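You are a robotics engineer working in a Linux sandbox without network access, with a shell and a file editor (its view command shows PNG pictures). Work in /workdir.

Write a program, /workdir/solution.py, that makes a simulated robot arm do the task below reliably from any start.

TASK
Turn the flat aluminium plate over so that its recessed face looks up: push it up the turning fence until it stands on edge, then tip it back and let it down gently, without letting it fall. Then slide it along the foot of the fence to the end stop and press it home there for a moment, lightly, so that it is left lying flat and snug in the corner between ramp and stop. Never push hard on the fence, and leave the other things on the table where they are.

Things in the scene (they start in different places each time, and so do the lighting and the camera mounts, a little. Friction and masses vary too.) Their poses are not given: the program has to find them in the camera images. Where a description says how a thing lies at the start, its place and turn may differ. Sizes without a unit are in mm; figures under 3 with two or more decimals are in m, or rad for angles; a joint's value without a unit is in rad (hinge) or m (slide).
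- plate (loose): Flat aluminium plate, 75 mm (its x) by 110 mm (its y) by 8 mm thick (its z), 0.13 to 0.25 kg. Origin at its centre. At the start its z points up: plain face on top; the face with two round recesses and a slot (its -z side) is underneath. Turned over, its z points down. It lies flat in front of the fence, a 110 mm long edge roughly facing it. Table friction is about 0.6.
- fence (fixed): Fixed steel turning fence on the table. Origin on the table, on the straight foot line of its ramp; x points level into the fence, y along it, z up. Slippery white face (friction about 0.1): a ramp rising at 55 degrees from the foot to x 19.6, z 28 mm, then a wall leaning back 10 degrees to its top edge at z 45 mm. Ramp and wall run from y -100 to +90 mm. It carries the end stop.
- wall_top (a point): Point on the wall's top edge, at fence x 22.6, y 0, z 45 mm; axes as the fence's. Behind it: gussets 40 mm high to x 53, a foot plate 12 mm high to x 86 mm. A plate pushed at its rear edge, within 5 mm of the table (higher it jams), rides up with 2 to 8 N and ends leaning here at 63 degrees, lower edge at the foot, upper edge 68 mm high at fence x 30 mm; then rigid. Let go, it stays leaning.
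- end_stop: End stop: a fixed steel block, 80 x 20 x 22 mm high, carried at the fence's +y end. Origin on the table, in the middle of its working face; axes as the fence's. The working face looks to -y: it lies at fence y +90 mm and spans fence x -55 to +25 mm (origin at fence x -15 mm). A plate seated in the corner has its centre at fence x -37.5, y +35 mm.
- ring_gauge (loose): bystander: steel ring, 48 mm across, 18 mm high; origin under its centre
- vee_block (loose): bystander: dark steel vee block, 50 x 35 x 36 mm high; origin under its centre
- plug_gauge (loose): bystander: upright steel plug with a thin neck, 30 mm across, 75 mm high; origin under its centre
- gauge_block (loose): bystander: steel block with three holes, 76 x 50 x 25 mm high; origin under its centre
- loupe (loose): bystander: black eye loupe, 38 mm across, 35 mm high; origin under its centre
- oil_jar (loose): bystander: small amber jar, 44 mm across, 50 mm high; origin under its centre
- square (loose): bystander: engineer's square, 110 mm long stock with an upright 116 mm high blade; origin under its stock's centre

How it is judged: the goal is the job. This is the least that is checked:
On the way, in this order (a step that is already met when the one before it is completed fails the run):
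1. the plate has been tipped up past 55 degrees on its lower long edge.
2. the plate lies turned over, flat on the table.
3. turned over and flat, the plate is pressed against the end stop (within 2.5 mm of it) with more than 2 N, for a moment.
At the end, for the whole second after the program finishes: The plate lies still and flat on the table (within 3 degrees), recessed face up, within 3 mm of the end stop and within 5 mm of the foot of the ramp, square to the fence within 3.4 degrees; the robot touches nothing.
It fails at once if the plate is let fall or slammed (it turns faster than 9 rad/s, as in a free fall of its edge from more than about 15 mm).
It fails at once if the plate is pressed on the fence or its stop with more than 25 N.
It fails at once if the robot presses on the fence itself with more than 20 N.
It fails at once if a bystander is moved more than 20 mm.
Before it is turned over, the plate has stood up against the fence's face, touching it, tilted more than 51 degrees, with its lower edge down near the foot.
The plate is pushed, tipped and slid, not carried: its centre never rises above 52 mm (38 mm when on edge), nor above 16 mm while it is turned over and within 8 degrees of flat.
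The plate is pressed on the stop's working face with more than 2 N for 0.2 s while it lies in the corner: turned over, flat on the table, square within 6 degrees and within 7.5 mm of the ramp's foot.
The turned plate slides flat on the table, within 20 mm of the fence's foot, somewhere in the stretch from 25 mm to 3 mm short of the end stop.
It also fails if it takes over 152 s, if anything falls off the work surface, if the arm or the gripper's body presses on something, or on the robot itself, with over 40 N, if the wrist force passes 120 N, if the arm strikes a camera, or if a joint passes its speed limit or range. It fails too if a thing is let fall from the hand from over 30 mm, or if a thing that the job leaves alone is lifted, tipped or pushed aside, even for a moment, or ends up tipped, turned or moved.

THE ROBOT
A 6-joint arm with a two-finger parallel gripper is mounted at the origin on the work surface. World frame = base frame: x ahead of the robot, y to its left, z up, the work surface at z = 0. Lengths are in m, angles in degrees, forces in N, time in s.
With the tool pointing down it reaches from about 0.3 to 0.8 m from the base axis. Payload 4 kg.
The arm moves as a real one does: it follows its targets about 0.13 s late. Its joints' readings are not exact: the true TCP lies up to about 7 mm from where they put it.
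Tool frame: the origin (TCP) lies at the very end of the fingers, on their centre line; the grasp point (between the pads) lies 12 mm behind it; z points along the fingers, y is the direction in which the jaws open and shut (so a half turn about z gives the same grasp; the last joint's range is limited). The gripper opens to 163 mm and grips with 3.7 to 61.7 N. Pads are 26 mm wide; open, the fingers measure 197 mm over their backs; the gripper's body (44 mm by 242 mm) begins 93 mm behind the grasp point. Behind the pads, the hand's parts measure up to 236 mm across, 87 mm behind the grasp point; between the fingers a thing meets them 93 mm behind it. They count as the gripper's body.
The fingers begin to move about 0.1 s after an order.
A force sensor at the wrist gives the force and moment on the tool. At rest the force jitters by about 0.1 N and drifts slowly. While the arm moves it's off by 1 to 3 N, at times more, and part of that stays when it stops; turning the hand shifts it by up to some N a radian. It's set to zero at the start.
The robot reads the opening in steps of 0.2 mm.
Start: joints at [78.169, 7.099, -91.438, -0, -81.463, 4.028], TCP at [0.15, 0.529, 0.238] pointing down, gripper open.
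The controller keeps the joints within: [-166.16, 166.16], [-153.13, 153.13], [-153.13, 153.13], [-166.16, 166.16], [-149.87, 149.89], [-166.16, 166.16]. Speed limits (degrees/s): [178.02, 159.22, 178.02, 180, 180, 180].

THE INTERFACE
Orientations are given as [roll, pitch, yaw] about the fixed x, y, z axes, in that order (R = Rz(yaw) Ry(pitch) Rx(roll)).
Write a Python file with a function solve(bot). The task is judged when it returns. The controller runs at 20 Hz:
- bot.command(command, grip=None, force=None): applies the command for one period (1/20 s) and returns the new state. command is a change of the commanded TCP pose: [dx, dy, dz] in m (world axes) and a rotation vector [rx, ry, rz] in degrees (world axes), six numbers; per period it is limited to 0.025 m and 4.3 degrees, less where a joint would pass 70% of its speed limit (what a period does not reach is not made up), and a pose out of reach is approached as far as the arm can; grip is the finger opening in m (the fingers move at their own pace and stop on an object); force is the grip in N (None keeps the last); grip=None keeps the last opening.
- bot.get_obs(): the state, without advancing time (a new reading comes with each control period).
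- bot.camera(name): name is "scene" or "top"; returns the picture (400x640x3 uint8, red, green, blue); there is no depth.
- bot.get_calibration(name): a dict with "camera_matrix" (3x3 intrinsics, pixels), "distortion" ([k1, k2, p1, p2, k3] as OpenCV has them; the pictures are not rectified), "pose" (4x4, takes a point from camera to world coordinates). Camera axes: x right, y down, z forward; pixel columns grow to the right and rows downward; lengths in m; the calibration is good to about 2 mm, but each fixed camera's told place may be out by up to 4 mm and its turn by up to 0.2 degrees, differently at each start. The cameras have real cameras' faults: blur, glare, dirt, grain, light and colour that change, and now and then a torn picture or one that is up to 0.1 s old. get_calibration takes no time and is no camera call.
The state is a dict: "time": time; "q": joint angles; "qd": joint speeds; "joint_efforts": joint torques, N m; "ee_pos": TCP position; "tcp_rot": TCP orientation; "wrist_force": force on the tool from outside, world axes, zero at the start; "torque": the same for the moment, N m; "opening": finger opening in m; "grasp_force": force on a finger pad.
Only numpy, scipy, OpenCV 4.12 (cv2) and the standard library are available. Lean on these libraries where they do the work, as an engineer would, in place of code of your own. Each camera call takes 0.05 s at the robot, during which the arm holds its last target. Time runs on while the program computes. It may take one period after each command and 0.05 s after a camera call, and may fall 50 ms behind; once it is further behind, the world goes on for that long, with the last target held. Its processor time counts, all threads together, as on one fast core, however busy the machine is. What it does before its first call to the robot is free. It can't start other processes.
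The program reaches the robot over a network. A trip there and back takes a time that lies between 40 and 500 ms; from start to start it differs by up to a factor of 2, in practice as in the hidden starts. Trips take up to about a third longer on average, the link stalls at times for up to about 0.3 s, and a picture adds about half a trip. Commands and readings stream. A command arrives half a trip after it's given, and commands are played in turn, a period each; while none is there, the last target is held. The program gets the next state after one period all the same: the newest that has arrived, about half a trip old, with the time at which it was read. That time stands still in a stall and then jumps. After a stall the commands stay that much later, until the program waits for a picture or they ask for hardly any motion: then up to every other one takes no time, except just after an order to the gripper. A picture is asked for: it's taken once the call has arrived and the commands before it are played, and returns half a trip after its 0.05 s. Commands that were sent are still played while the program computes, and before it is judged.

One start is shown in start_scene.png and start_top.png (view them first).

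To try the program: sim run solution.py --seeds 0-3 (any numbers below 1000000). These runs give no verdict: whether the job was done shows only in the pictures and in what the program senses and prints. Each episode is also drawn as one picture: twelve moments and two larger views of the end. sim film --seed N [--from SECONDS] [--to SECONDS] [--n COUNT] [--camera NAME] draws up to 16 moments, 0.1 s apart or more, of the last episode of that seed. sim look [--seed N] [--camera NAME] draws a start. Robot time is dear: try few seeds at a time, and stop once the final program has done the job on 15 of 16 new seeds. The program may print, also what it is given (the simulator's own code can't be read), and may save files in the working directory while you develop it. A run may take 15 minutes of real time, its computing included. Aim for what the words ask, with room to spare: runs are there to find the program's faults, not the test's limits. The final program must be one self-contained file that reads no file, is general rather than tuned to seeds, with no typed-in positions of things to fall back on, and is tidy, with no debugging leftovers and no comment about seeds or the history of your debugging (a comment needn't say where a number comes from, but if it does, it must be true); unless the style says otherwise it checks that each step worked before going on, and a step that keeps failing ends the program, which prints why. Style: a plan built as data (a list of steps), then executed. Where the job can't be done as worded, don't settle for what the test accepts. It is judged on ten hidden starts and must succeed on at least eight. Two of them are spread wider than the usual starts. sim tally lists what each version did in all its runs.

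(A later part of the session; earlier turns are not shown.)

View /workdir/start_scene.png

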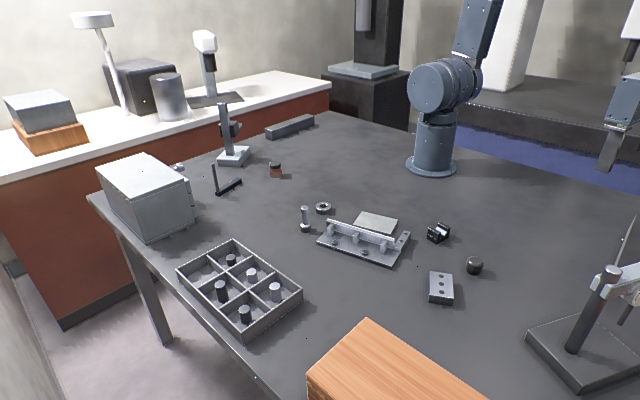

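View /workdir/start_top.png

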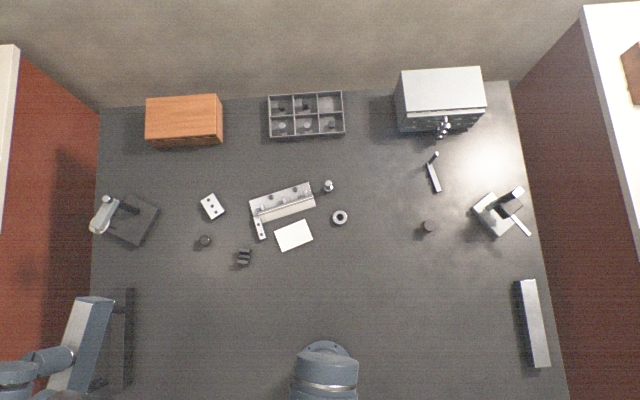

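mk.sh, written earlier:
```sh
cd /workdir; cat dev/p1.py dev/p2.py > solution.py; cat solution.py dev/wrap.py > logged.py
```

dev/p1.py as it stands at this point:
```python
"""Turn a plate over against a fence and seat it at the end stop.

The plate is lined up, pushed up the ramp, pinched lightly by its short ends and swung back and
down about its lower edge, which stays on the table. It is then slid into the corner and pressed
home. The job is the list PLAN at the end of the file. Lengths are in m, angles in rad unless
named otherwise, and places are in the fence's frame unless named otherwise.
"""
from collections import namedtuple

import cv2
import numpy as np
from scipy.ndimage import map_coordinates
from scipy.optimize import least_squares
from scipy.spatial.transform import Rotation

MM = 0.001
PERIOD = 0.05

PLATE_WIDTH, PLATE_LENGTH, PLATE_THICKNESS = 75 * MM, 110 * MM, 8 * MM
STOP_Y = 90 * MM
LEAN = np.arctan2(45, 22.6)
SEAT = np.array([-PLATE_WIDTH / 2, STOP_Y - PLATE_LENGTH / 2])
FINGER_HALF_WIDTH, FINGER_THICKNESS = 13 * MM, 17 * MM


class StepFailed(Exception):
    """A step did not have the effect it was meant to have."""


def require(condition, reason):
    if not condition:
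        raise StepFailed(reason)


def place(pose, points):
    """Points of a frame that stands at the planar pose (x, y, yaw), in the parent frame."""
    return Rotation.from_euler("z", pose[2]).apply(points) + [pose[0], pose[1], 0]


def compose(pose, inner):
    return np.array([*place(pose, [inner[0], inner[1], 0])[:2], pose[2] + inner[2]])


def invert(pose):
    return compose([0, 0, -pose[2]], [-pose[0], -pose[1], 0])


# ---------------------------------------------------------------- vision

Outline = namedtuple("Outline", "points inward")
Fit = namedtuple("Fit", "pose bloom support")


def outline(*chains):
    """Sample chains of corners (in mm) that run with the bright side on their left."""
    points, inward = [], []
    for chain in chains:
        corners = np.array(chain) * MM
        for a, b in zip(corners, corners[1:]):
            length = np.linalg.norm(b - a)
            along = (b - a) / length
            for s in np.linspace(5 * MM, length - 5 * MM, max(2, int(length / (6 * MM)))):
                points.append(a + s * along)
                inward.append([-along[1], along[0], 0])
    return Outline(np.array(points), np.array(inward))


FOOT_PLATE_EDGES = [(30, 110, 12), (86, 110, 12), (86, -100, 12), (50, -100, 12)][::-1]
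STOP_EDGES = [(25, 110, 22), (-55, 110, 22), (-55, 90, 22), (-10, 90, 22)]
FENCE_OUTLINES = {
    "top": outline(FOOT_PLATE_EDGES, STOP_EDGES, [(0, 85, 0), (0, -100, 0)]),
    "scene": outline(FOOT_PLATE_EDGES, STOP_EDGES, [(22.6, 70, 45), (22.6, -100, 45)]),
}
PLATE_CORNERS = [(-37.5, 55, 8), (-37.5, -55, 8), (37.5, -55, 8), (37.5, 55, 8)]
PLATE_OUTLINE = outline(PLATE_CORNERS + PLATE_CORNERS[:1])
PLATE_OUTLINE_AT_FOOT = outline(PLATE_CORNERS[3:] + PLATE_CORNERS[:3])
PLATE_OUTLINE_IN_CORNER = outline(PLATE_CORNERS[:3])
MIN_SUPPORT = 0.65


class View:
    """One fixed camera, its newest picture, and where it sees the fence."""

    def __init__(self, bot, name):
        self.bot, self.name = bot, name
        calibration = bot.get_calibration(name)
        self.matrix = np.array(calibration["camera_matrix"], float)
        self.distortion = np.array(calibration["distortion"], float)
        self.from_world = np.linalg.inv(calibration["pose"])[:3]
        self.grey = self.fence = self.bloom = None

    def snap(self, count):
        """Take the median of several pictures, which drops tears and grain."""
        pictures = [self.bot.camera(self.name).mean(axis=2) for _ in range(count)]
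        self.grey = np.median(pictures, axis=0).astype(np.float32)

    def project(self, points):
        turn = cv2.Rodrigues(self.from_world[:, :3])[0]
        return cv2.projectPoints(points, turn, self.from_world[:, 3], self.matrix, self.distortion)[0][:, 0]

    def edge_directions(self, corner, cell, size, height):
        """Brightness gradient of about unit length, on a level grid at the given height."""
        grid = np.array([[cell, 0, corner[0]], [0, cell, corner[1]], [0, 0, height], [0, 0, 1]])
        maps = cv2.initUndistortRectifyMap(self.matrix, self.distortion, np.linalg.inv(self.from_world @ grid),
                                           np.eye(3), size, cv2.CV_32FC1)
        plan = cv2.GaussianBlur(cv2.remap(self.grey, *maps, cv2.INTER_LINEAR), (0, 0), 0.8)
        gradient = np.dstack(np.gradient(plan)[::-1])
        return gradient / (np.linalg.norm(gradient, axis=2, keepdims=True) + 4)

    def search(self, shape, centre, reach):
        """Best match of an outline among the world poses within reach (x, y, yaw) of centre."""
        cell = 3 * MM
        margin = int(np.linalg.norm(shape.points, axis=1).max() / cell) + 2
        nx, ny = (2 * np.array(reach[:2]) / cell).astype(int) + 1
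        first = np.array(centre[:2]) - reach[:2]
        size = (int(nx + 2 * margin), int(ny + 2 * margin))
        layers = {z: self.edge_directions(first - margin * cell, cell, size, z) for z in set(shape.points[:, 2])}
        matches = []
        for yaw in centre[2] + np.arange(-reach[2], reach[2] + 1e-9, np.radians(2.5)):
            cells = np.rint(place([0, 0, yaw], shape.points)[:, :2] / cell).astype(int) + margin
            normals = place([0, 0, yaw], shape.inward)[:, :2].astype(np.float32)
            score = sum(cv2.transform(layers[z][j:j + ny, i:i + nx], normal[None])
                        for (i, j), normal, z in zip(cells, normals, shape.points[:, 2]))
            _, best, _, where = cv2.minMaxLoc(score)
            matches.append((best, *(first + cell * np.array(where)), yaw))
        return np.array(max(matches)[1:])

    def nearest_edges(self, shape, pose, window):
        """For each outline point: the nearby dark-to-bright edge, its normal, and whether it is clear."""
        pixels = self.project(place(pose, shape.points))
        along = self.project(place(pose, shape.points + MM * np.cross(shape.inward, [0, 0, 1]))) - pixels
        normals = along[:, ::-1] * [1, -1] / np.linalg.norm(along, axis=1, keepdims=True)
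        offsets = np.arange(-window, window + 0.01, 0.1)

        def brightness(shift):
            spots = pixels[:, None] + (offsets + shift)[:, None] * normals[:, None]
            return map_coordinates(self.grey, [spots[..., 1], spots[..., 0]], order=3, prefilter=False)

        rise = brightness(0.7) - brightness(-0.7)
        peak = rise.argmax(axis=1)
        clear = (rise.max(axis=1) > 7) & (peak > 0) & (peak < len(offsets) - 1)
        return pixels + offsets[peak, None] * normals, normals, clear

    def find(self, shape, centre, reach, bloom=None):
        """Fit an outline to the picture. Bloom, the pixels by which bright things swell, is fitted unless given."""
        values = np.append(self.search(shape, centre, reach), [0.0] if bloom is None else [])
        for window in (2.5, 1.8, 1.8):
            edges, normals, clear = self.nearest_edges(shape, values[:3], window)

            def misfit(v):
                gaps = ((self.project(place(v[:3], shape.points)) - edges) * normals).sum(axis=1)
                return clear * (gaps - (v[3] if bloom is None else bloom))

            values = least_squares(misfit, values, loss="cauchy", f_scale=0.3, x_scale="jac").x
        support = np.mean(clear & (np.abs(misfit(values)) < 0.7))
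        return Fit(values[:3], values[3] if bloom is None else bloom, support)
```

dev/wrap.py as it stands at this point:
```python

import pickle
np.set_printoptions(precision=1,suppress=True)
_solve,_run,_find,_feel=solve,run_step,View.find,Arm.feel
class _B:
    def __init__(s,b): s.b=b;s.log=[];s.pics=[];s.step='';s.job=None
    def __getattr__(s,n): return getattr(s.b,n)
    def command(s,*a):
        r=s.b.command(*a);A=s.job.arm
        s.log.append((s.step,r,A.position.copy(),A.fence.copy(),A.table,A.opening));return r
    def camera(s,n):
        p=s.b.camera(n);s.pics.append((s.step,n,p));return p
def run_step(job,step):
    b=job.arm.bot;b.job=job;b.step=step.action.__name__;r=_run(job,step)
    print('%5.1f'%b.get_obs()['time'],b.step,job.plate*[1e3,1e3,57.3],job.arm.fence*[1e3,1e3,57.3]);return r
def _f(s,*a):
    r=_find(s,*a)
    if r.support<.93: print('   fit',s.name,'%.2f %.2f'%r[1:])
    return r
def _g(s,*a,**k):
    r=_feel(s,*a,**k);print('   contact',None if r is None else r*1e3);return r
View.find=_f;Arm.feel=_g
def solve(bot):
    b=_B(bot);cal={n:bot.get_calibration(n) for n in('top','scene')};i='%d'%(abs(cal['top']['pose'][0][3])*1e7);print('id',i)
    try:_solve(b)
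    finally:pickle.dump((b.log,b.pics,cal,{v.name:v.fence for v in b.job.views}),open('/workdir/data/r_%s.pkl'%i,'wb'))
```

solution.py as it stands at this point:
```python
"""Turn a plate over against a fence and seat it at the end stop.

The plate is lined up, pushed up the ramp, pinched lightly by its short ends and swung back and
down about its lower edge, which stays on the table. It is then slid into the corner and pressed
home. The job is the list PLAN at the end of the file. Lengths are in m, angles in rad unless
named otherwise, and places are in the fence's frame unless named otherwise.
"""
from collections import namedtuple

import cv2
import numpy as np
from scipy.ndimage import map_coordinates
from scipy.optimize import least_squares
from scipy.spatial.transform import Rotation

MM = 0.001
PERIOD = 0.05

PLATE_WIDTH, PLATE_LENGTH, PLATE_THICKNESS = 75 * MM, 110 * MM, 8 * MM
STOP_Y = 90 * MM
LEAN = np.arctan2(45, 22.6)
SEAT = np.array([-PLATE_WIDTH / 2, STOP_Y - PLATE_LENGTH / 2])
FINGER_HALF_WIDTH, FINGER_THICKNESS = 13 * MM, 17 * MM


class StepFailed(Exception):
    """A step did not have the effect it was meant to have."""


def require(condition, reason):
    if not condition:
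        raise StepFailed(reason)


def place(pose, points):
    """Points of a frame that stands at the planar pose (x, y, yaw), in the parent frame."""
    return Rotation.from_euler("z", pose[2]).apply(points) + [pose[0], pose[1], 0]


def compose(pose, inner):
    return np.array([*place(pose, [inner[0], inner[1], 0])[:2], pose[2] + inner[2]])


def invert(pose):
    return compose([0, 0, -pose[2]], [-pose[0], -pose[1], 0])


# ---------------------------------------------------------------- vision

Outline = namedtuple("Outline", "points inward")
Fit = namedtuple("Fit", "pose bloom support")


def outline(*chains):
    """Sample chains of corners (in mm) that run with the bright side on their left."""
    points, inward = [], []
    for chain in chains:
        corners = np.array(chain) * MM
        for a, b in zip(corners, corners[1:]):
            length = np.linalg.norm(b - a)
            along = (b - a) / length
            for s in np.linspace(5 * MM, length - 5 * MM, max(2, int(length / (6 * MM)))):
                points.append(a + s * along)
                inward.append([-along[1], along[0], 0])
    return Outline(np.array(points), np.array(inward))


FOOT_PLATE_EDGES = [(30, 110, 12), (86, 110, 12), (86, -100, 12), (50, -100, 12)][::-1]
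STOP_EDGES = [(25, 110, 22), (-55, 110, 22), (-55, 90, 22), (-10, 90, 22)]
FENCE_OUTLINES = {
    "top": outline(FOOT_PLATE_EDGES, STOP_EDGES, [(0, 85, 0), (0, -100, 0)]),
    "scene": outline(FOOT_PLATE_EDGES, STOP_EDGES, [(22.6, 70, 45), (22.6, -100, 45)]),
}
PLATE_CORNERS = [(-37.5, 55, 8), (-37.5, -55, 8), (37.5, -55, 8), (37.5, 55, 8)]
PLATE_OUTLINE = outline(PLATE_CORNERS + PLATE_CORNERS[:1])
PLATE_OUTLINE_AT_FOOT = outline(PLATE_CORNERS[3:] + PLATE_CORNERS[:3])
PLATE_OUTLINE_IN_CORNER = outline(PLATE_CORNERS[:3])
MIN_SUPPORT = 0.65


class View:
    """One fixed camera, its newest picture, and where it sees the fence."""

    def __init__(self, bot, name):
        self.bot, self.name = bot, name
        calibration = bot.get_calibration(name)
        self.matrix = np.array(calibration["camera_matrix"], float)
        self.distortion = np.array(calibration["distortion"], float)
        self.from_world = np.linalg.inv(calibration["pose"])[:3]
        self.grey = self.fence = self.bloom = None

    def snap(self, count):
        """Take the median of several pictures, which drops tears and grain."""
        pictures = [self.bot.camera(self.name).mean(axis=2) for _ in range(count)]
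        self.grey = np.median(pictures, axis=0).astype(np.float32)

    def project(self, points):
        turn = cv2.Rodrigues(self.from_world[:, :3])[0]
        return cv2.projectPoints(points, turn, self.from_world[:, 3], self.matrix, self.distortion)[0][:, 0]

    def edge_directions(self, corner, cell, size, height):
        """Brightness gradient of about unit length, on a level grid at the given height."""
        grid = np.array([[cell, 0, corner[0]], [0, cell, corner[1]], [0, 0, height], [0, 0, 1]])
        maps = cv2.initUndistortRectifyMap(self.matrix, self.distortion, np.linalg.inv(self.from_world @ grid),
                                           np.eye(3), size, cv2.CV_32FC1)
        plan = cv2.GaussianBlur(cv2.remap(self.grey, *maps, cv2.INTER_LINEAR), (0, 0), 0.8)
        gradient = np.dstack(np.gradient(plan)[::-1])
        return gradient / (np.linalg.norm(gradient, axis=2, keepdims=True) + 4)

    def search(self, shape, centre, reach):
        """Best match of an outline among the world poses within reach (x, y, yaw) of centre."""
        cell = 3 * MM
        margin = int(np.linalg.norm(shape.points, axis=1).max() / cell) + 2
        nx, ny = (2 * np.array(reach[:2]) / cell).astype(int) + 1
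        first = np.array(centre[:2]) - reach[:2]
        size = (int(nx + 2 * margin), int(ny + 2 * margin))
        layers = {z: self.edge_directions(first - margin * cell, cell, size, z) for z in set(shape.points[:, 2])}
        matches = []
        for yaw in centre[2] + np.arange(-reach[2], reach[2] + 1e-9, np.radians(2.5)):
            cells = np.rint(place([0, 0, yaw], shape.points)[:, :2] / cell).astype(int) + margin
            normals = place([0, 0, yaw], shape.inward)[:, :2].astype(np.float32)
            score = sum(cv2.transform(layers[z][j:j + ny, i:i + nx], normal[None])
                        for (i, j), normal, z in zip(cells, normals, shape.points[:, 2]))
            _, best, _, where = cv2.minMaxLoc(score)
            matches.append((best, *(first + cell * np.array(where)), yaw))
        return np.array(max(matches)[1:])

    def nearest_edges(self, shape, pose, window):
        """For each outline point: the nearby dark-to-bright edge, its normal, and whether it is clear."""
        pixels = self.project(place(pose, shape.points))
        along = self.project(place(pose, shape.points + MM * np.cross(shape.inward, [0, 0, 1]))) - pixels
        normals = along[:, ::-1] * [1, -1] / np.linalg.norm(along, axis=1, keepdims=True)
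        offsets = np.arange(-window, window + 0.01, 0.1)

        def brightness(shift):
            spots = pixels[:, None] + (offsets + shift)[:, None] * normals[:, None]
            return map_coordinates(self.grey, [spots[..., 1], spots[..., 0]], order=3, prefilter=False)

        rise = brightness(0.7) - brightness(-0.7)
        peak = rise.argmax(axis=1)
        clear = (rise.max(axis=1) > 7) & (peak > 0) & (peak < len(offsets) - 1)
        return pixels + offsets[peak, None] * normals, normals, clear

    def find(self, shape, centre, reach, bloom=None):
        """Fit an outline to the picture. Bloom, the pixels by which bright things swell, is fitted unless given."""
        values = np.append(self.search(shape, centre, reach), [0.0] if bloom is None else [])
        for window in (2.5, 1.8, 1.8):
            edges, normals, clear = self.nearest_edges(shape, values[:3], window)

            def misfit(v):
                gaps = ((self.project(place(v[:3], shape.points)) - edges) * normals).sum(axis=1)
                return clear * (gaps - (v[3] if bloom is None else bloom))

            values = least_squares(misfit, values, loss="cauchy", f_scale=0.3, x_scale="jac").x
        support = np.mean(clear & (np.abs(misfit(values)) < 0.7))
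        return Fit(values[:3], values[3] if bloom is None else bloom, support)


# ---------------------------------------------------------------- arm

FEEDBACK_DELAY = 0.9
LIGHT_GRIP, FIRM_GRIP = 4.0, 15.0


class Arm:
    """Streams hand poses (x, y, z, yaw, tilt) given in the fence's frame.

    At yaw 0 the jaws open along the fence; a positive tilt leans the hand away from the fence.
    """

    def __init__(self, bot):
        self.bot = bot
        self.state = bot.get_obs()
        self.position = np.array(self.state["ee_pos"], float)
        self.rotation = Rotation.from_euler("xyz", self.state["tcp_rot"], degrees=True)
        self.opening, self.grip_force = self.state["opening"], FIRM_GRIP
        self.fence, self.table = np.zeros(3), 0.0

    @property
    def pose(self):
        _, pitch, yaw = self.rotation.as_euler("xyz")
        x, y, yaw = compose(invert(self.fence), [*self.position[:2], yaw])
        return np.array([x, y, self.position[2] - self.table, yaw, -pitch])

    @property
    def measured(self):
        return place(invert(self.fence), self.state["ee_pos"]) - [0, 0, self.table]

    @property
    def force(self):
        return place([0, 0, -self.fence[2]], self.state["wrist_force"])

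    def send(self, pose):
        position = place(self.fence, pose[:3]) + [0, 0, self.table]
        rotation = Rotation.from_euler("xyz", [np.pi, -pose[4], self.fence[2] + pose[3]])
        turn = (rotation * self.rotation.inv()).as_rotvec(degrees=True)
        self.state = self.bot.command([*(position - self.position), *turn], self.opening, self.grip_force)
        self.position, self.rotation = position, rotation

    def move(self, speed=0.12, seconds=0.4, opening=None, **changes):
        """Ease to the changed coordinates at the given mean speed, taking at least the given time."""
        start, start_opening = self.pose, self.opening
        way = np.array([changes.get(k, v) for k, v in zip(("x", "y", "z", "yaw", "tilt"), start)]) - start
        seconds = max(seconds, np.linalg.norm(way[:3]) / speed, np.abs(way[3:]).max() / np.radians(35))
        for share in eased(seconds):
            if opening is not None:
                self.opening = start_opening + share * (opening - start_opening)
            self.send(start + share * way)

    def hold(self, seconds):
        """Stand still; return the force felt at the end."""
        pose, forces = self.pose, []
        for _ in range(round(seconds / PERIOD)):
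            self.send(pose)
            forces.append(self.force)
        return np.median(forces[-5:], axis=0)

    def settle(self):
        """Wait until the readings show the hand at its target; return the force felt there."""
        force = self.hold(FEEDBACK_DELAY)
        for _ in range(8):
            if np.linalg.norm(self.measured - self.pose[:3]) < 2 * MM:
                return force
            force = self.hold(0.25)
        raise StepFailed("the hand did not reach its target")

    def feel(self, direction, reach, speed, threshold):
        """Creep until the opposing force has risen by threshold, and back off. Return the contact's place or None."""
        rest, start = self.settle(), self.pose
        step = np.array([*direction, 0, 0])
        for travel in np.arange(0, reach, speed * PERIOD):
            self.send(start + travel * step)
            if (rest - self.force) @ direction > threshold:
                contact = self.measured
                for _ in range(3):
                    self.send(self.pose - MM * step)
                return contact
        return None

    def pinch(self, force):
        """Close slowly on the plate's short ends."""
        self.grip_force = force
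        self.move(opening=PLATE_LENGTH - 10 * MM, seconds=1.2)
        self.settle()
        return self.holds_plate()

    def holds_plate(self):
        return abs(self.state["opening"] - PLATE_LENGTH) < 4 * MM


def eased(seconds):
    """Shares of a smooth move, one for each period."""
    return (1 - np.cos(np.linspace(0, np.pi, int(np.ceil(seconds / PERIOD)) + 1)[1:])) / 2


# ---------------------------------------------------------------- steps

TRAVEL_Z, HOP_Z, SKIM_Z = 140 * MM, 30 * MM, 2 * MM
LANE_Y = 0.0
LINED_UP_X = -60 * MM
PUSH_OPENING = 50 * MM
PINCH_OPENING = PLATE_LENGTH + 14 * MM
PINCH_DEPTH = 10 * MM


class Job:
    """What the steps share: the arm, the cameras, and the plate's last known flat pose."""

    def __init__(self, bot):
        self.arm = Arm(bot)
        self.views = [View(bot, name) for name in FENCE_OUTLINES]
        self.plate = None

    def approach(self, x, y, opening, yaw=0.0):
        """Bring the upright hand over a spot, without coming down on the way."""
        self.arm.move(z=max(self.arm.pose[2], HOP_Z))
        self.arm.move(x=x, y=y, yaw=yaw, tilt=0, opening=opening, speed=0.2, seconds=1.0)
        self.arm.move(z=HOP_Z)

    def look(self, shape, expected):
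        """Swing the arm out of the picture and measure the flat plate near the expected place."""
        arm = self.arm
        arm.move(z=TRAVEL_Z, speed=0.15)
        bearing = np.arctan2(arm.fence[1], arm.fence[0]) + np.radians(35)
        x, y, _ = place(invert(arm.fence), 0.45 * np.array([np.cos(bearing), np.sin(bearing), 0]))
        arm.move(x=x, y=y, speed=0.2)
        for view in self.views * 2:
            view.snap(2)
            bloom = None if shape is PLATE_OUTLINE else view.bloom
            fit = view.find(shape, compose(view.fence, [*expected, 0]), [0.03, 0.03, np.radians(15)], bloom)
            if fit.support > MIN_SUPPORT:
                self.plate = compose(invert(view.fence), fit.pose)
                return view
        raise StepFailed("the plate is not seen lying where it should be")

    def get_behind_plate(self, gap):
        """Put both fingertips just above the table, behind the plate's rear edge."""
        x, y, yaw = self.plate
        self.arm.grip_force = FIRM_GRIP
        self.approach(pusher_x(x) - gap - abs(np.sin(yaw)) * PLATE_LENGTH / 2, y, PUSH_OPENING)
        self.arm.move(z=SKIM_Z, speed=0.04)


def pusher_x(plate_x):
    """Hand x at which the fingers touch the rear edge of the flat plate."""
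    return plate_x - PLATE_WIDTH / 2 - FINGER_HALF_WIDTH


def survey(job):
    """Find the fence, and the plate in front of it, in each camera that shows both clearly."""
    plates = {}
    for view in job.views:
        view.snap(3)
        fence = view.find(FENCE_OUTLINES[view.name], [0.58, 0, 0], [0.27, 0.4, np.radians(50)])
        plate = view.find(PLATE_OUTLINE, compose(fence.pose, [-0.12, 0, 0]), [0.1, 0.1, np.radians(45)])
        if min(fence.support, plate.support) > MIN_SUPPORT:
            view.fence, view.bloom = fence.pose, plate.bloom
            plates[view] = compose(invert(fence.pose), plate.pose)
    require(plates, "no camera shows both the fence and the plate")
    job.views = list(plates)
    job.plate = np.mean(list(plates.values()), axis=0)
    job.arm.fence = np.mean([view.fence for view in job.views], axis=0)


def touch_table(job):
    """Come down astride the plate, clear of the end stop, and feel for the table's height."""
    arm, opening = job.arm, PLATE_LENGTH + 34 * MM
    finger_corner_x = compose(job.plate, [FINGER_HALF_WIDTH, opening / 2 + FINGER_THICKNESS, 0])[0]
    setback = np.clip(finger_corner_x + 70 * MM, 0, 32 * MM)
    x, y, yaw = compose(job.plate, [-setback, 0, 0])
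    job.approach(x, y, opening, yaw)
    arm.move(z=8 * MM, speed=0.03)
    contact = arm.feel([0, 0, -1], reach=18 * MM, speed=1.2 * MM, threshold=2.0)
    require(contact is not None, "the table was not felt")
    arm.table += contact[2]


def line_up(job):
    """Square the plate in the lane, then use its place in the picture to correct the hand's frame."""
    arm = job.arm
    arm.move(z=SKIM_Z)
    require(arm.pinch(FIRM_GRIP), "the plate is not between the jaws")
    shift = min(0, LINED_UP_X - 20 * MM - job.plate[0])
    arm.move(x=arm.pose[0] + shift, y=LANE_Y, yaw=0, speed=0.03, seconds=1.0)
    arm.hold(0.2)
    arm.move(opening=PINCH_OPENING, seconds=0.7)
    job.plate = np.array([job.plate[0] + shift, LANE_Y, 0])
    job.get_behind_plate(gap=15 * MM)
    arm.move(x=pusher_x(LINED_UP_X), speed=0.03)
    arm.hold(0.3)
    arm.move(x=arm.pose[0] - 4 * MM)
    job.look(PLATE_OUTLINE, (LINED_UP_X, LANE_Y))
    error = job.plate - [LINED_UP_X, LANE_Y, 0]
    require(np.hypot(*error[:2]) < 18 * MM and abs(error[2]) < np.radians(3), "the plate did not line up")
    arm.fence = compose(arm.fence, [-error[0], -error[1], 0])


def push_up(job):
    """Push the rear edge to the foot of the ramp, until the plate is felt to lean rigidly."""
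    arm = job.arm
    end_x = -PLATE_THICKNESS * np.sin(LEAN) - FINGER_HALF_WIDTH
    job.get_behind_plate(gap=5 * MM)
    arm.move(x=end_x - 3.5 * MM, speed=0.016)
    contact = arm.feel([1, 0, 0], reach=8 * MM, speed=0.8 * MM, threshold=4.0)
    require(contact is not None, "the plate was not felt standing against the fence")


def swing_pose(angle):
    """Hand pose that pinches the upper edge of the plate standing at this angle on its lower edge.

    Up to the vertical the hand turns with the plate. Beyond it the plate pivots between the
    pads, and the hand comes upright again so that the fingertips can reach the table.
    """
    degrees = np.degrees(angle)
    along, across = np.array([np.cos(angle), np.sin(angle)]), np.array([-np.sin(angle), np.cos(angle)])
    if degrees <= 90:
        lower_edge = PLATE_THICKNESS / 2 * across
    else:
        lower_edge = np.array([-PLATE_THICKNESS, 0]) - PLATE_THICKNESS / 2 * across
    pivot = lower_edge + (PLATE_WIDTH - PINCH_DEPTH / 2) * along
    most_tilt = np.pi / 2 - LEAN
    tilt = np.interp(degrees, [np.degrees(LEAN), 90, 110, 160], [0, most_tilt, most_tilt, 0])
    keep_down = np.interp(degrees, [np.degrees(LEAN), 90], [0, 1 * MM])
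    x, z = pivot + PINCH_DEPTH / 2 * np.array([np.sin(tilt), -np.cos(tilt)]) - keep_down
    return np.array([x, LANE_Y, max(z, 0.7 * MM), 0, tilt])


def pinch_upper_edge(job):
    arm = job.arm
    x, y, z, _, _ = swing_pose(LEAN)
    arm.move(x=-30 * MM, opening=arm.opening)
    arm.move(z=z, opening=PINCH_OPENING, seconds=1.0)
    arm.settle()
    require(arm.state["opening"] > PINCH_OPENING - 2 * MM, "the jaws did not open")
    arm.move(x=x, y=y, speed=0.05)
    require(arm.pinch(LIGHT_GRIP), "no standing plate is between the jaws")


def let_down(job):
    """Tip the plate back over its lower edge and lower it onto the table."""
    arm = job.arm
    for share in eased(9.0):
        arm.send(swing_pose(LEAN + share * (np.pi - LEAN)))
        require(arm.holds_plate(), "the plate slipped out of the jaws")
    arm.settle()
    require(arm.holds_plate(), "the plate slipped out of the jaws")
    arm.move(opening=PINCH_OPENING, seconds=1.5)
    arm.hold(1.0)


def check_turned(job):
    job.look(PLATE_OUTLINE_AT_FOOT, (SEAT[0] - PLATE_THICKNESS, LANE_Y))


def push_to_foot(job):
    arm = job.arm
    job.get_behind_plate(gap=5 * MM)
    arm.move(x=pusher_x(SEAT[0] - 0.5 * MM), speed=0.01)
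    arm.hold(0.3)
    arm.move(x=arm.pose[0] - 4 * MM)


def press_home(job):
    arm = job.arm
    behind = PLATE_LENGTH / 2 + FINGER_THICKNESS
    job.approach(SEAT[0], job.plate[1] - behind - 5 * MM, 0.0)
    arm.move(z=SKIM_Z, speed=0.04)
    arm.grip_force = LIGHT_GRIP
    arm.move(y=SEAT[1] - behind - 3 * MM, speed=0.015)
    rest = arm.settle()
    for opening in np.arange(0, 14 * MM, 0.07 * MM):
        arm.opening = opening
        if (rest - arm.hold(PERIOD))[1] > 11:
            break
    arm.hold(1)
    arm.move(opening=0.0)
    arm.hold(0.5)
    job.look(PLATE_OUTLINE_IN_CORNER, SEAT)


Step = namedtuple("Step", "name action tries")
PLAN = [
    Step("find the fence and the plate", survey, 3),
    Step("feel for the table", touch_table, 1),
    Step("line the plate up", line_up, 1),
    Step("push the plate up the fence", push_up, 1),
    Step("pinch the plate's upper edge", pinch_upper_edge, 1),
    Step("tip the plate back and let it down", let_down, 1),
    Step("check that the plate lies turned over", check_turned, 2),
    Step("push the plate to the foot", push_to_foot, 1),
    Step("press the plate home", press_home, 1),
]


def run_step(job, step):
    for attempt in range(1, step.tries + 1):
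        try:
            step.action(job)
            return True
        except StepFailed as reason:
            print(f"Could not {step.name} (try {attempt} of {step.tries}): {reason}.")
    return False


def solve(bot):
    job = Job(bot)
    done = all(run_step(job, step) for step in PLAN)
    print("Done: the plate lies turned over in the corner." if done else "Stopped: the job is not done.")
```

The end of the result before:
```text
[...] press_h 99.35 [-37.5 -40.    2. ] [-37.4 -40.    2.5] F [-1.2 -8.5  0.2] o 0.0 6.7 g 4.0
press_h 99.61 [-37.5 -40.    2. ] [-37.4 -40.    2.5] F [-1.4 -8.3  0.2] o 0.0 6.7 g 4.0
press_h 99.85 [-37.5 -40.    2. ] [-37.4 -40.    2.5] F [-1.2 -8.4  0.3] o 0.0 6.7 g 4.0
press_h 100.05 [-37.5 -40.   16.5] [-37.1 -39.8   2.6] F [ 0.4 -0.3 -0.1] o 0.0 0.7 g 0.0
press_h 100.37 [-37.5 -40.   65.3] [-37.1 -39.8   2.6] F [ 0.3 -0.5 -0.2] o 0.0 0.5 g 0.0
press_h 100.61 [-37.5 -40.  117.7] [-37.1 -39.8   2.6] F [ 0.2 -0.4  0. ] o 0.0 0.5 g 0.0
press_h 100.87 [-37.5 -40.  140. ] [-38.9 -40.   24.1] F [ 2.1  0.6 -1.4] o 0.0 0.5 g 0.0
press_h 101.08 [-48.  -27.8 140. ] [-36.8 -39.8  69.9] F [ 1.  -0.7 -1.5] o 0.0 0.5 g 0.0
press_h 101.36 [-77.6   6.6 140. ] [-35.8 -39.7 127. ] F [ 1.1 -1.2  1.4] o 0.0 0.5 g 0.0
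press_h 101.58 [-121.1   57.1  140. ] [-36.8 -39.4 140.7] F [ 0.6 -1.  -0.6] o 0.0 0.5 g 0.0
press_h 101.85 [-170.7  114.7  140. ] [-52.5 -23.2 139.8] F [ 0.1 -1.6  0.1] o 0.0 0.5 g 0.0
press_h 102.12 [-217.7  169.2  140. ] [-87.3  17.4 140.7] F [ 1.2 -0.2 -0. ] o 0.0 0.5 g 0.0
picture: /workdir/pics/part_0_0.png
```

```bash
cd /workdir; python3 - <<'E'
s=open('dev/p1.py').read()
s=s.replace('FOOT_PLATE_EDGES = [(30, 110, 12), (86, 110, 12), (86, -100, 12), (50, -100, 12)][::-1]','FOOT_PLATE_EDGES = [(50, -100, 12), (86, -100, 12), (86, 110, 12), (30, 110, 12)]')
s=s.replace("self.grey = self.fence = self.bloom = None","self.grey = self.fence = self.bloom = self.plain_contrast = None")
s+='''
    def face_contrast(self, plate):
        """Spread of grey levels over the face of the flat plate at this world pose."""
        points = np.mgrid[-26:27:2, -44:45:2, 8:9].reshape(3, -1).T * MM
        levels = map_coordinates(self.grey, self.project(place(plate, points)).T[::-1], order=1)
        return np.ptp(np.percentile(levels, [10, 90]))
'''
open('dev/p1.py','w').write(s)
s=open('dev/p2.py').read()
s=s[:s.index('# ---------------------------------------------------------------- steps')]+'''# ---------------------------------------------------------------- steps

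TRAVEL_Z, HOP_Z, SKIM_Z, LANDING_Z = 140 * MM, 30 * MM, 2 * MM, 0.7 * MM
LANE_Y = 0.0
LINED_UP_X = -60 * MM
PUSH_OPENING = 50 * MM
PINCH_OPENING = PLATE_LENGTH + 14 * MM
PINCH_DEPTH = 8 * MM
PINCH_OFF_CENTRE = 3 * MM


class Job:
    """What the steps share: the arm, the cameras, and the plate's last known flat pose."""

    def __init__(self, bot):
        self.arm = Arm(bot)
        self.views = [View(bot, name) for name in FENCE_OUTLINES]
        self.plate = None

    def approach(self, x, y, opening, yaw=0.0):
        """Bring the upright hand over a spot, without coming down on the way."""
        if self.arm.pose[2] < HOP_Z:
            self.arm.move(z=HOP_Z)
        self.arm.move(x=x, y=y, yaw=yaw, tilt=0, opening=opening, speed=0.2, seconds=1.0)
        self.arm.move(z=HOP_Z)

    def get_behind_plate(self, gap):
        """Put both fingertips just above the table, behind the plate's rear edge."""
        x, y, yaw = self.plate
        self.arm.grip_force = FIRM_GRIP
        self.approach(pusher_x(x) - gap - abs(np.sin(yaw)) * PLATE_LENGTH / 2, y, PUSH_OPENING)
        self.arm.move(z=SKIM_Z, speed=0.035)

    def push_plate_to(self, x, speed):
        self.arm.move(x=pusher_x(x), speed=speed)
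        self.arm.settle()
        self.arm.move(x=pusher_x(x) - 5 * MM)

    def clear_view(self):
        """Lift the hand and swing it to the left of the fence, out of both cameras' way."""
        arm = self.arm
        arm.move(z=TRAVEL_Z)
        bearing = np.arctan2(arm.fence[1], arm.fence[0]) + np.radians(35)
        x, y, _ = place(invert(arm.fence), 0.45 * np.array([np.cos(bearing), np.sin(bearing), 0]))
        arm.move(x=x, y=y, speed=0.2)

    def look(self, shape, expected, turned):
        """Measure the flat plate near the expected place. A turned plate must show its recesses."""
        self.clear_view()
        for view in self.views * 2:
            view.snap(2)
            bloom = None if shape is PLATE_OUTLINE else view.bloom
            fit = view.find(shape, compose(view.fence, [*expected, 0]), [0.04, 0.04, np.radians(15)], bloom)
            recesses_seen = view.face_contrast(fit.pose) > view.plain_contrast + 12
            if fit.support > MIN_SUPPORT and (recesses_seen or not turned):
                self.plate = compose(invert(view.fence), fit.pose)
                return
        raise StepFailed(f"the plate is not seen lying {'recesses up ' if turned else ''}where it should be")


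def pusher_x(plate_x):
    """Hand x at which the fingers touch the rear edge of the flat plate."""
    return plate_x - PLATE_WIDTH / 2 - FINGER_HALF_WIDTH


def swing_pose(angle):
    """Hand pose that pinches the upper edge of the plate standing at this angle on its lower edge.

    Up to the vertical the hand turns with the plate. Beyond it the plate pivots between the
    pads, and the hand comes upright again so that the fingertips can reach the table. A small
    bias, taken up by slip in the pads, keeps the lower edge on the table and off the ramp.
    """
    degrees = np.degrees(angle)
    along, across = np.array([np.cos(angle), np.sin(angle)]), np.array([-np.sin(angle), np.cos(angle)])
    if degrees <= 90:
        lower_edge = PLATE_THICKNESS / 2 * across
    else:
        lower_edge = np.array([-PLATE_THICKNESS, 0]) - PLATE_THICKNESS / 2 * across
    pivot = lower_edge + (PLATE_WIDTH - PINCH_DEPTH / 2) * along
    most_tilt = np.pi / 2 - LEAN
    tilt = np.interp(degrees, [np.degrees(LEAN), 90, 110, 160], [0, most_tilt, most_tilt, 0])
    bias = np.interp(degrees, [np.degrees(LEAN), 90], [0, -1 * MM])
    to_tip, over_pad = np.array([np.sin(tilt), -np.cos(tilt)]), np.array([np.cos(tilt), np.sin(tilt)])
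    x, z = pivot + PINCH_DEPTH / 2 * to_tip + PINCH_OFF_CENTRE * over_pad + bias
    return np.array([x, LANE_Y, max(z, LANDING_Z), 0, tilt])


def survey(job):
    """Find the fence, and the plate in front of it, in each camera that shows both clearly."""
    if job.plate is not None:
        job.clear_view()
    plates = {}
    for view in job.views:
        view.snap(3)
        fence = view.find(FENCE_OUTLINES[view.name], *WORKSPACE)
        plate = view.find(PLATE_OUTLINE, compose(fence.pose, [-0.12, 0, 0]), [0.1, 0.1, np.radians(45)])
        if min(fence.support, plate.support) > MIN_SUPPORT:
            view.fence, view.bloom, view.plain_contrast = fence.pose, plate.bloom, view.face_contrast(plate.pose)
            plates[view] = compose(invert(fence.pose), plate.pose)
    require(plates, "no camera shows both the fence and the plate")
    poses = np.array([[view.fence, plate] for view, plate in plates.items()])
    require(np.all(np.ptp(poses, axis=0) < [22 * MM, 22 * MM, np.radians(3)]), "the cameras disagree")
    job.views = list(plates)
    job.arm.fence, job.plate = poses.mean(axis=0)


def touch_table(job):
    """Come down astride the plate, clear of the end stop, and feel for the table's height."""
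    arm, opening = job.arm, PLATE_LENGTH + 34 * MM
    arm.table = 0.0
    finger_corner_x = compose(job.plate, [FINGER_HALF_WIDTH, opening / 2 + FINGER_THICKNESS, 0])[0]
    setback = np.clip(finger_corner_x - (STOP_END_X - 15 * MM), 0, 32 * MM)
    x, y, yaw = compose(job.plate, [-setback, 0, 0])
    job.approach(x, y, opening, yaw)
    arm.move(z=8.5 * MM, speed=0.025)
    contact = arm.feel([0, 0, -1], reach=19 * MM, speed=1.2 * MM, threshold=3.0)
    require(contact is not None, "the table was not felt")
    arm.table = contact[2]


def line_up(job):
    """Slide the plate on the table, between the jaws, until it is square to the middle of the fence."""
    arm = job.arm
    arm.move(z=SKIM_Z)
    require(arm.pinch(FIRM_GRIP), "the plate is not between the jaws")
    shift = min(0, LINED_UP_X - 20 * MM - job.plate[0])
    arm.move(x=arm.pose[0] + shift, y=LANE_Y, yaw=0, speed=0.025, seconds=1.0)
    arm.hold(0.3)
    arm.release()
    job.plate = np.array([job.plate[0] + shift, LANE_Y, 0])


def calibrate(job):
    """Push the plate to a known place; where the camera then sees it tells the hand's error."""
    job.get_behind_plate(gap=15 * MM)
    job.push_plate_to(LINED_UP_X, speed=0.025)
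    job.look(PLATE_OUTLINE, (LINED_UP_X, LANE_Y), turned=False)
    error = job.plate - [LINED_UP_X, LANE_Y, 0]
    require(np.hypot(*error[:2]) < 18 * MM and abs(error[2]) < np.radians(3), "the plate is not where it was put")
    job.arm.fence = compose(job.arm.fence, [-error[0], -error[1], 0])


def push_up(job):
    """Push the rear edge to the foot of the ramp, until the plate is felt to lean rigidly."""
    arm = job.arm
    end_x = -PLATE_THICKNESS * np.sin(LEAN) - FINGER_HALF_WIDTH
    job.get_behind_plate(gap=5 * MM)
    arm.move(x=end_x - 3 * MM, speed=0.013)
    contact = arm.feel([1, 0, 0], reach=9 * MM, speed=1.0 * MM, threshold=3.0)
    arm.move(x=end_x - 10 * MM)
    require(contact is not None, "the plate was not felt standing against the fence")


def pinch_upper_edge(job):
    """Take the leaning plate lightly by the top of its short ends, above the wall."""
    arm = job.arm
    x, y, z, _, _ = swing_pose(LEAN, job.plate[1])
    arm.move(z=z, opening=PINCH_OPENING, seconds=1.0)
    arm.settle()
    require(arm.state["opening"] > PINCH_OPENING - 2 * MM, "the jaws did not open")
    arm.move(x=x, y=y, speed=0.04)
    require(arm.pinch(LIGHT_GRIP), "no standing plate is between the jaws")


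def let_down(job):
    """Tip the plate back over its lower edge, lay it on the table and let go."""
    arm = job.arm
    for share in eased(10.0):
        arm.send(swing_pose(LEAN + share * (np.pi - LEAN), job.plate[1]))
        require(arm.holds_plate(), "the plate slipped out of the jaws")
    arm.settle()
    require(arm.holds_plate(), "the plate slipped out of the jaws")
    arm.release()


def check_turned(job):
    job.look(PLATE_OUTLINE_AT_FOOT, (SEAT[0] - PLATE_THICKNESS, (LANE_Y + SEAT[1]) / 2), turned=True)


def push_to_foot(job):
    """Close the gap to the ramp, stopping just before the plate would climb it."""
    job.get_behind_plate(gap=5 * MM)
    job.push_plate_to(SEAT[0] - 0.5 * MM, speed=0.008)


def press_home(job):
    """Slide the plate with the back of a finger to just short of the stop, then press it home.

    The last stretch is made by opening the jaws, so that the grip force limits the pressure.
    """
    arm, short = job.arm, 6 * MM
    behind = PLATE_LENGTH / 2 + FINGER_THICKNESS
    job.approach(SEAT[0], job.plate[1] - behind - short, opening=0.0)
    arm.move(z=SKIM_Z, speed=0.035)
    arm.grip_force = LIGHT_GRIP
    arm.move(y=SEAT[1] - behind - short, speed=0.012)
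    rest = arm.settle()
    arm.move(opening=4 * short, seconds=2.0)
    pressure = (rest - arm.hold(FEEDBACK_DELAY))[1]
    blocked = arm.state["opening"] < arm.opening - 2 * MM
    arm.move(opening=0.0)
    arm.hold(0.3)
    require(blocked and pressure > 3.0, "the end stop was not felt")


def check_seated(job):
    job.look(PLATE_OUTLINE_IN_CORNER, SEAT, turned=True)
    error = np.abs(job.plate - [*SEAT, 0])
    require(np.all(error < [3 * MM, 2 * MM, np.radians(2)]), "the plate is not snug in the corner")


# ---------------------------------------------------------------- plan

# After a step's first failure the plan resumes at retry_from; None means that a retry is not safe.
Step = namedtuple("Step", "name action retry_from")
PLAN = [
    Step("find the fence and the plate", survey, survey),
    Step("feel for the table", touch_table, survey),
    Step("line the plate up", line_up, survey),
    Step("match the hand to the camera", calibrate, survey),
    Step("push the plate up the fence", push_up, None),
    Step("pinch the plate's upper edge", pinch_upper_edge, None),
    Step("tip the plate back and let it down", let_down, None),
    Step("see the plate turned over", check_turned, check_turned),
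    Step("push the plate to the ramp's foot", push_to_foot, check_turned),
    Step("press the plate home", press_home, check_turned),
    Step("see the plate seated", check_seated, push_to_foot),
]


def execute(plan, job):
    """Run the steps in turn; return whether the last one was reached and passed."""
    actions, failed, index = [step.action for step in plan], set(), 0
    while index < len(plan):
        step = plan[index]
        try:
            step.action(job)
            index += 1
        except StepFailed as reason:
            print(f"Could not {step.name}: {reason}.")
            if step.retry_from is None or step in failed:
                return False
            failed.add(step)
            index = actions.index(step.retry_from)
    return True


def solve(bot):
    done = execute(PLAN, Job(bot))
    print("Done: the plate lies turned over in the corner." if done else "Stopped: the job is not done.")
'''
s=s.replace('def swing_pose(angle):','def swing_pose(angle, y):').replace('[x, LANE_Y, max(z','[x, y, max(z')
s=s.replace('''    def holds_plate(self):''','''    def release(self):
        self.move(opening=PINCH_OPENING, seconds=1.0)
        self.wait_for_jaws()

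    def wait_for_jaws(self):
        for _ in range(round(2.5 / PERIOD)):
            self.hold(PERIOD)
            if abs(self.state["opening"] - self.opening) < 2 * MM:
                return
        raise StepFailed("the jaws did not open")

    def holds_plate(self):''')
s=s.replace('''    arm.settle()
    require(arm.state["opening"] > PINCH_OPENING - 2 * MM, "the jaws did not open")
''','''    arm.wait_for_jaws()
''')
s=s.replace('''seconds=1.2)
        self.settle()
''','''seconds=1.2)
        self.hold(FEEDBACK_DELAY + 0.4)
''')
open('dev/p2.py','w').write(s)
s=open('dev/p1.py').read()
s=s.replace('STOP_Y = 90 * MM','STOP_END_X, STOP_Y = -55 * MM, 90 * MM').replace('MIN_SUPPORT = 0.65','''MIN_SUPPORT = 0.65  # share of an outline that must lie on edges in the picture
WORKSPACE = [0.58, 0, 0], [0.27, 0.4, np.radians(50)]  # middle and half size of the search, in the world''')
open('dev/p1.py','w').write(s)
s=open('dev/wrap.py').read()
s=s.replace('_solve,_run,_find,_feel=solve,run_step,View.find,Arm.feel','_solve,_find,_feel=solve,View.find,Arm.feel')
a=s.index('def run_step');b=s.index('def _f(')
s=s[:a]+'''def _w(f):
    def g(job):
        b=job.arm.bot;b.job=job;b.step=f.__name__;n=len(b.log);f(job)
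        F=np.array([l[1]['wrist_force'] for l in b.log[n:]]+[[0,0,0]]);x=''
        if b.step=='let_down':
            G=np.array([l[1]['grasp_force'] for l in b.log[n:]]);k=np.nonzero(G>3)[0][-1];x='held-free %s'%(F[k-12:k-2].mean(0)-F[-4:-1].mean(0))
        if b.step in('survey','calibrate','check_turned','check_seated'):
            v=job.views[0];x='%s c%.0f'%(job.plate*[1e3,1e3,57.3],v.face_contrast(compose(v.fence,job.plate)))
        if b.step=='survey':x+=str(job.arm.fence*[1e3,1e3,57.3])
        print('%5.1f'%b.get_obs()['time'],b.step,'F%.1f'%np.linalg.norm(F,axis=1).max(),x)
    return g
_W={s.action:_w(s.action) for s in PLAN}
PLAN=[Step(s.name,_W[s.action],_W.get(s.retry_from)) for s in PLAN]
'''+s[b:]
open('dev/wrap.py','w').write(s)
E
sh dev/mk.sh; sim run logged.py --seeds 1-3
```

```text
seed 1: ran (102.24 s, 1.62 s of it while the program computed)
  peaks (forces smoothed over 0.04 s; joint_speed as a share of its limit): {'wrist_N': 13.16, 'joint_speed': 0.21}
  printed:
    id 2357281
      6.2 survey F0.0 [-99.5 -11.8  -1.9] c4[634.2 144.6  12.8]
       contact [-99.4 -11.7  -3.8]
     24.1 touch_table F7.6 
     29.9 line_up F13.6 
     40.4 calibrate F3.4 [-56.7   6.7   0.8] c11
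       contact [-18.8   6.8   2.2]
     57.5 push_up F7.4 
     63.2 pinch_upper_edge F7.5 
     75.7 let_down F8.0 held-free [ 0.6 -3.7  5.3]
     80.2 check_turned F2.3 [-45.1   7.9   0.7] c85
     86.4 push_to_foot F3.5 
     95.8 press_home F8.6 
    100.6 check_seated F8.6 [-37.7  35.1   0.5] c84
    Done: the plate lies turned over in the corner.
seed 2: ran (100.06 s, 1.52 s of it while the program computed)
  peaks (forces smoothed over 0.04 s; joint_speed as a share of its limit): {'wrist_N': 14.49, 'joint_speed': 0.23}
  printed:
    id 2454042
      6.4 survey F0.0 [-87.1  -2.4 -10. ] c18[606.8  36.3 -11.7]
       contact [-98.2  -0.4  -3.3]
     24.0 touch_table F6.8 
     29.8 line_up F15.0 
     39.7 calibrate F3.6 [-56.2   6.6   0.9] c20
       contact [-20.    6.6   2.2]
     55.3 push_up F7.8 
     61.2 pinch_upper_edge F7.9 
     73.7 let_down F8.1 held-free [ 0.6 -0.5 -0.6]
     78.0 check_turned F2.1 [-46.9   7.6   0.5] c102
     84.3 push_to_foot F3.1 
     93.7 press_home F9.1 
     98.5 check_seated F8.5 [-38.3  34.8   0.2] c104
    Done: the plate lies turned over in the corner.
seed 3: ran (101.04 s, 1.32 s of it while the program computed)
  peaks (forces smoothed over 0.04 s; joint_speed as a share of its limit): {'wrist_N': 14.69, 'joint_speed': 0.25}
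  printed:
    id 2586667
      5.9 survey F0.0 [-110.2  -11.9   -7.6] c13[604.2 -14.1   2.3]
       contact [-110.2  -11.7   -3.4]
     23.8 touch_table F6.5 
     29.5 line_up F14.5 
     40.3 calibrate F2.5 [-57.2   2.2   1. ] c13
       contact [-20.1   2.3   2.2]
     56.1 push_up F7.3 
     61.8 pinch_upper_edge F7.4 
     74.2 let_down F7.2 held-free [0.5 0.2 2.1]
     78.6 check_turned F2.6 [-47.2   2.    0.7] c95
     85.0 push_to_foot F3.4 
     94.9 press_home F8.6 
     99.5 check_seated F3.2 [-38.6  34.8   0.1] c99
    Done: the plate lies turned over in the corner.
seed 1 drawn, picture: /workdir/pics/film_9_1.png
seed 2 drawn, picture: /workdir/pics/film_9_2.png
seed 3 drawn, picture: /workdir/pics/film_9_3.png
3 run
```

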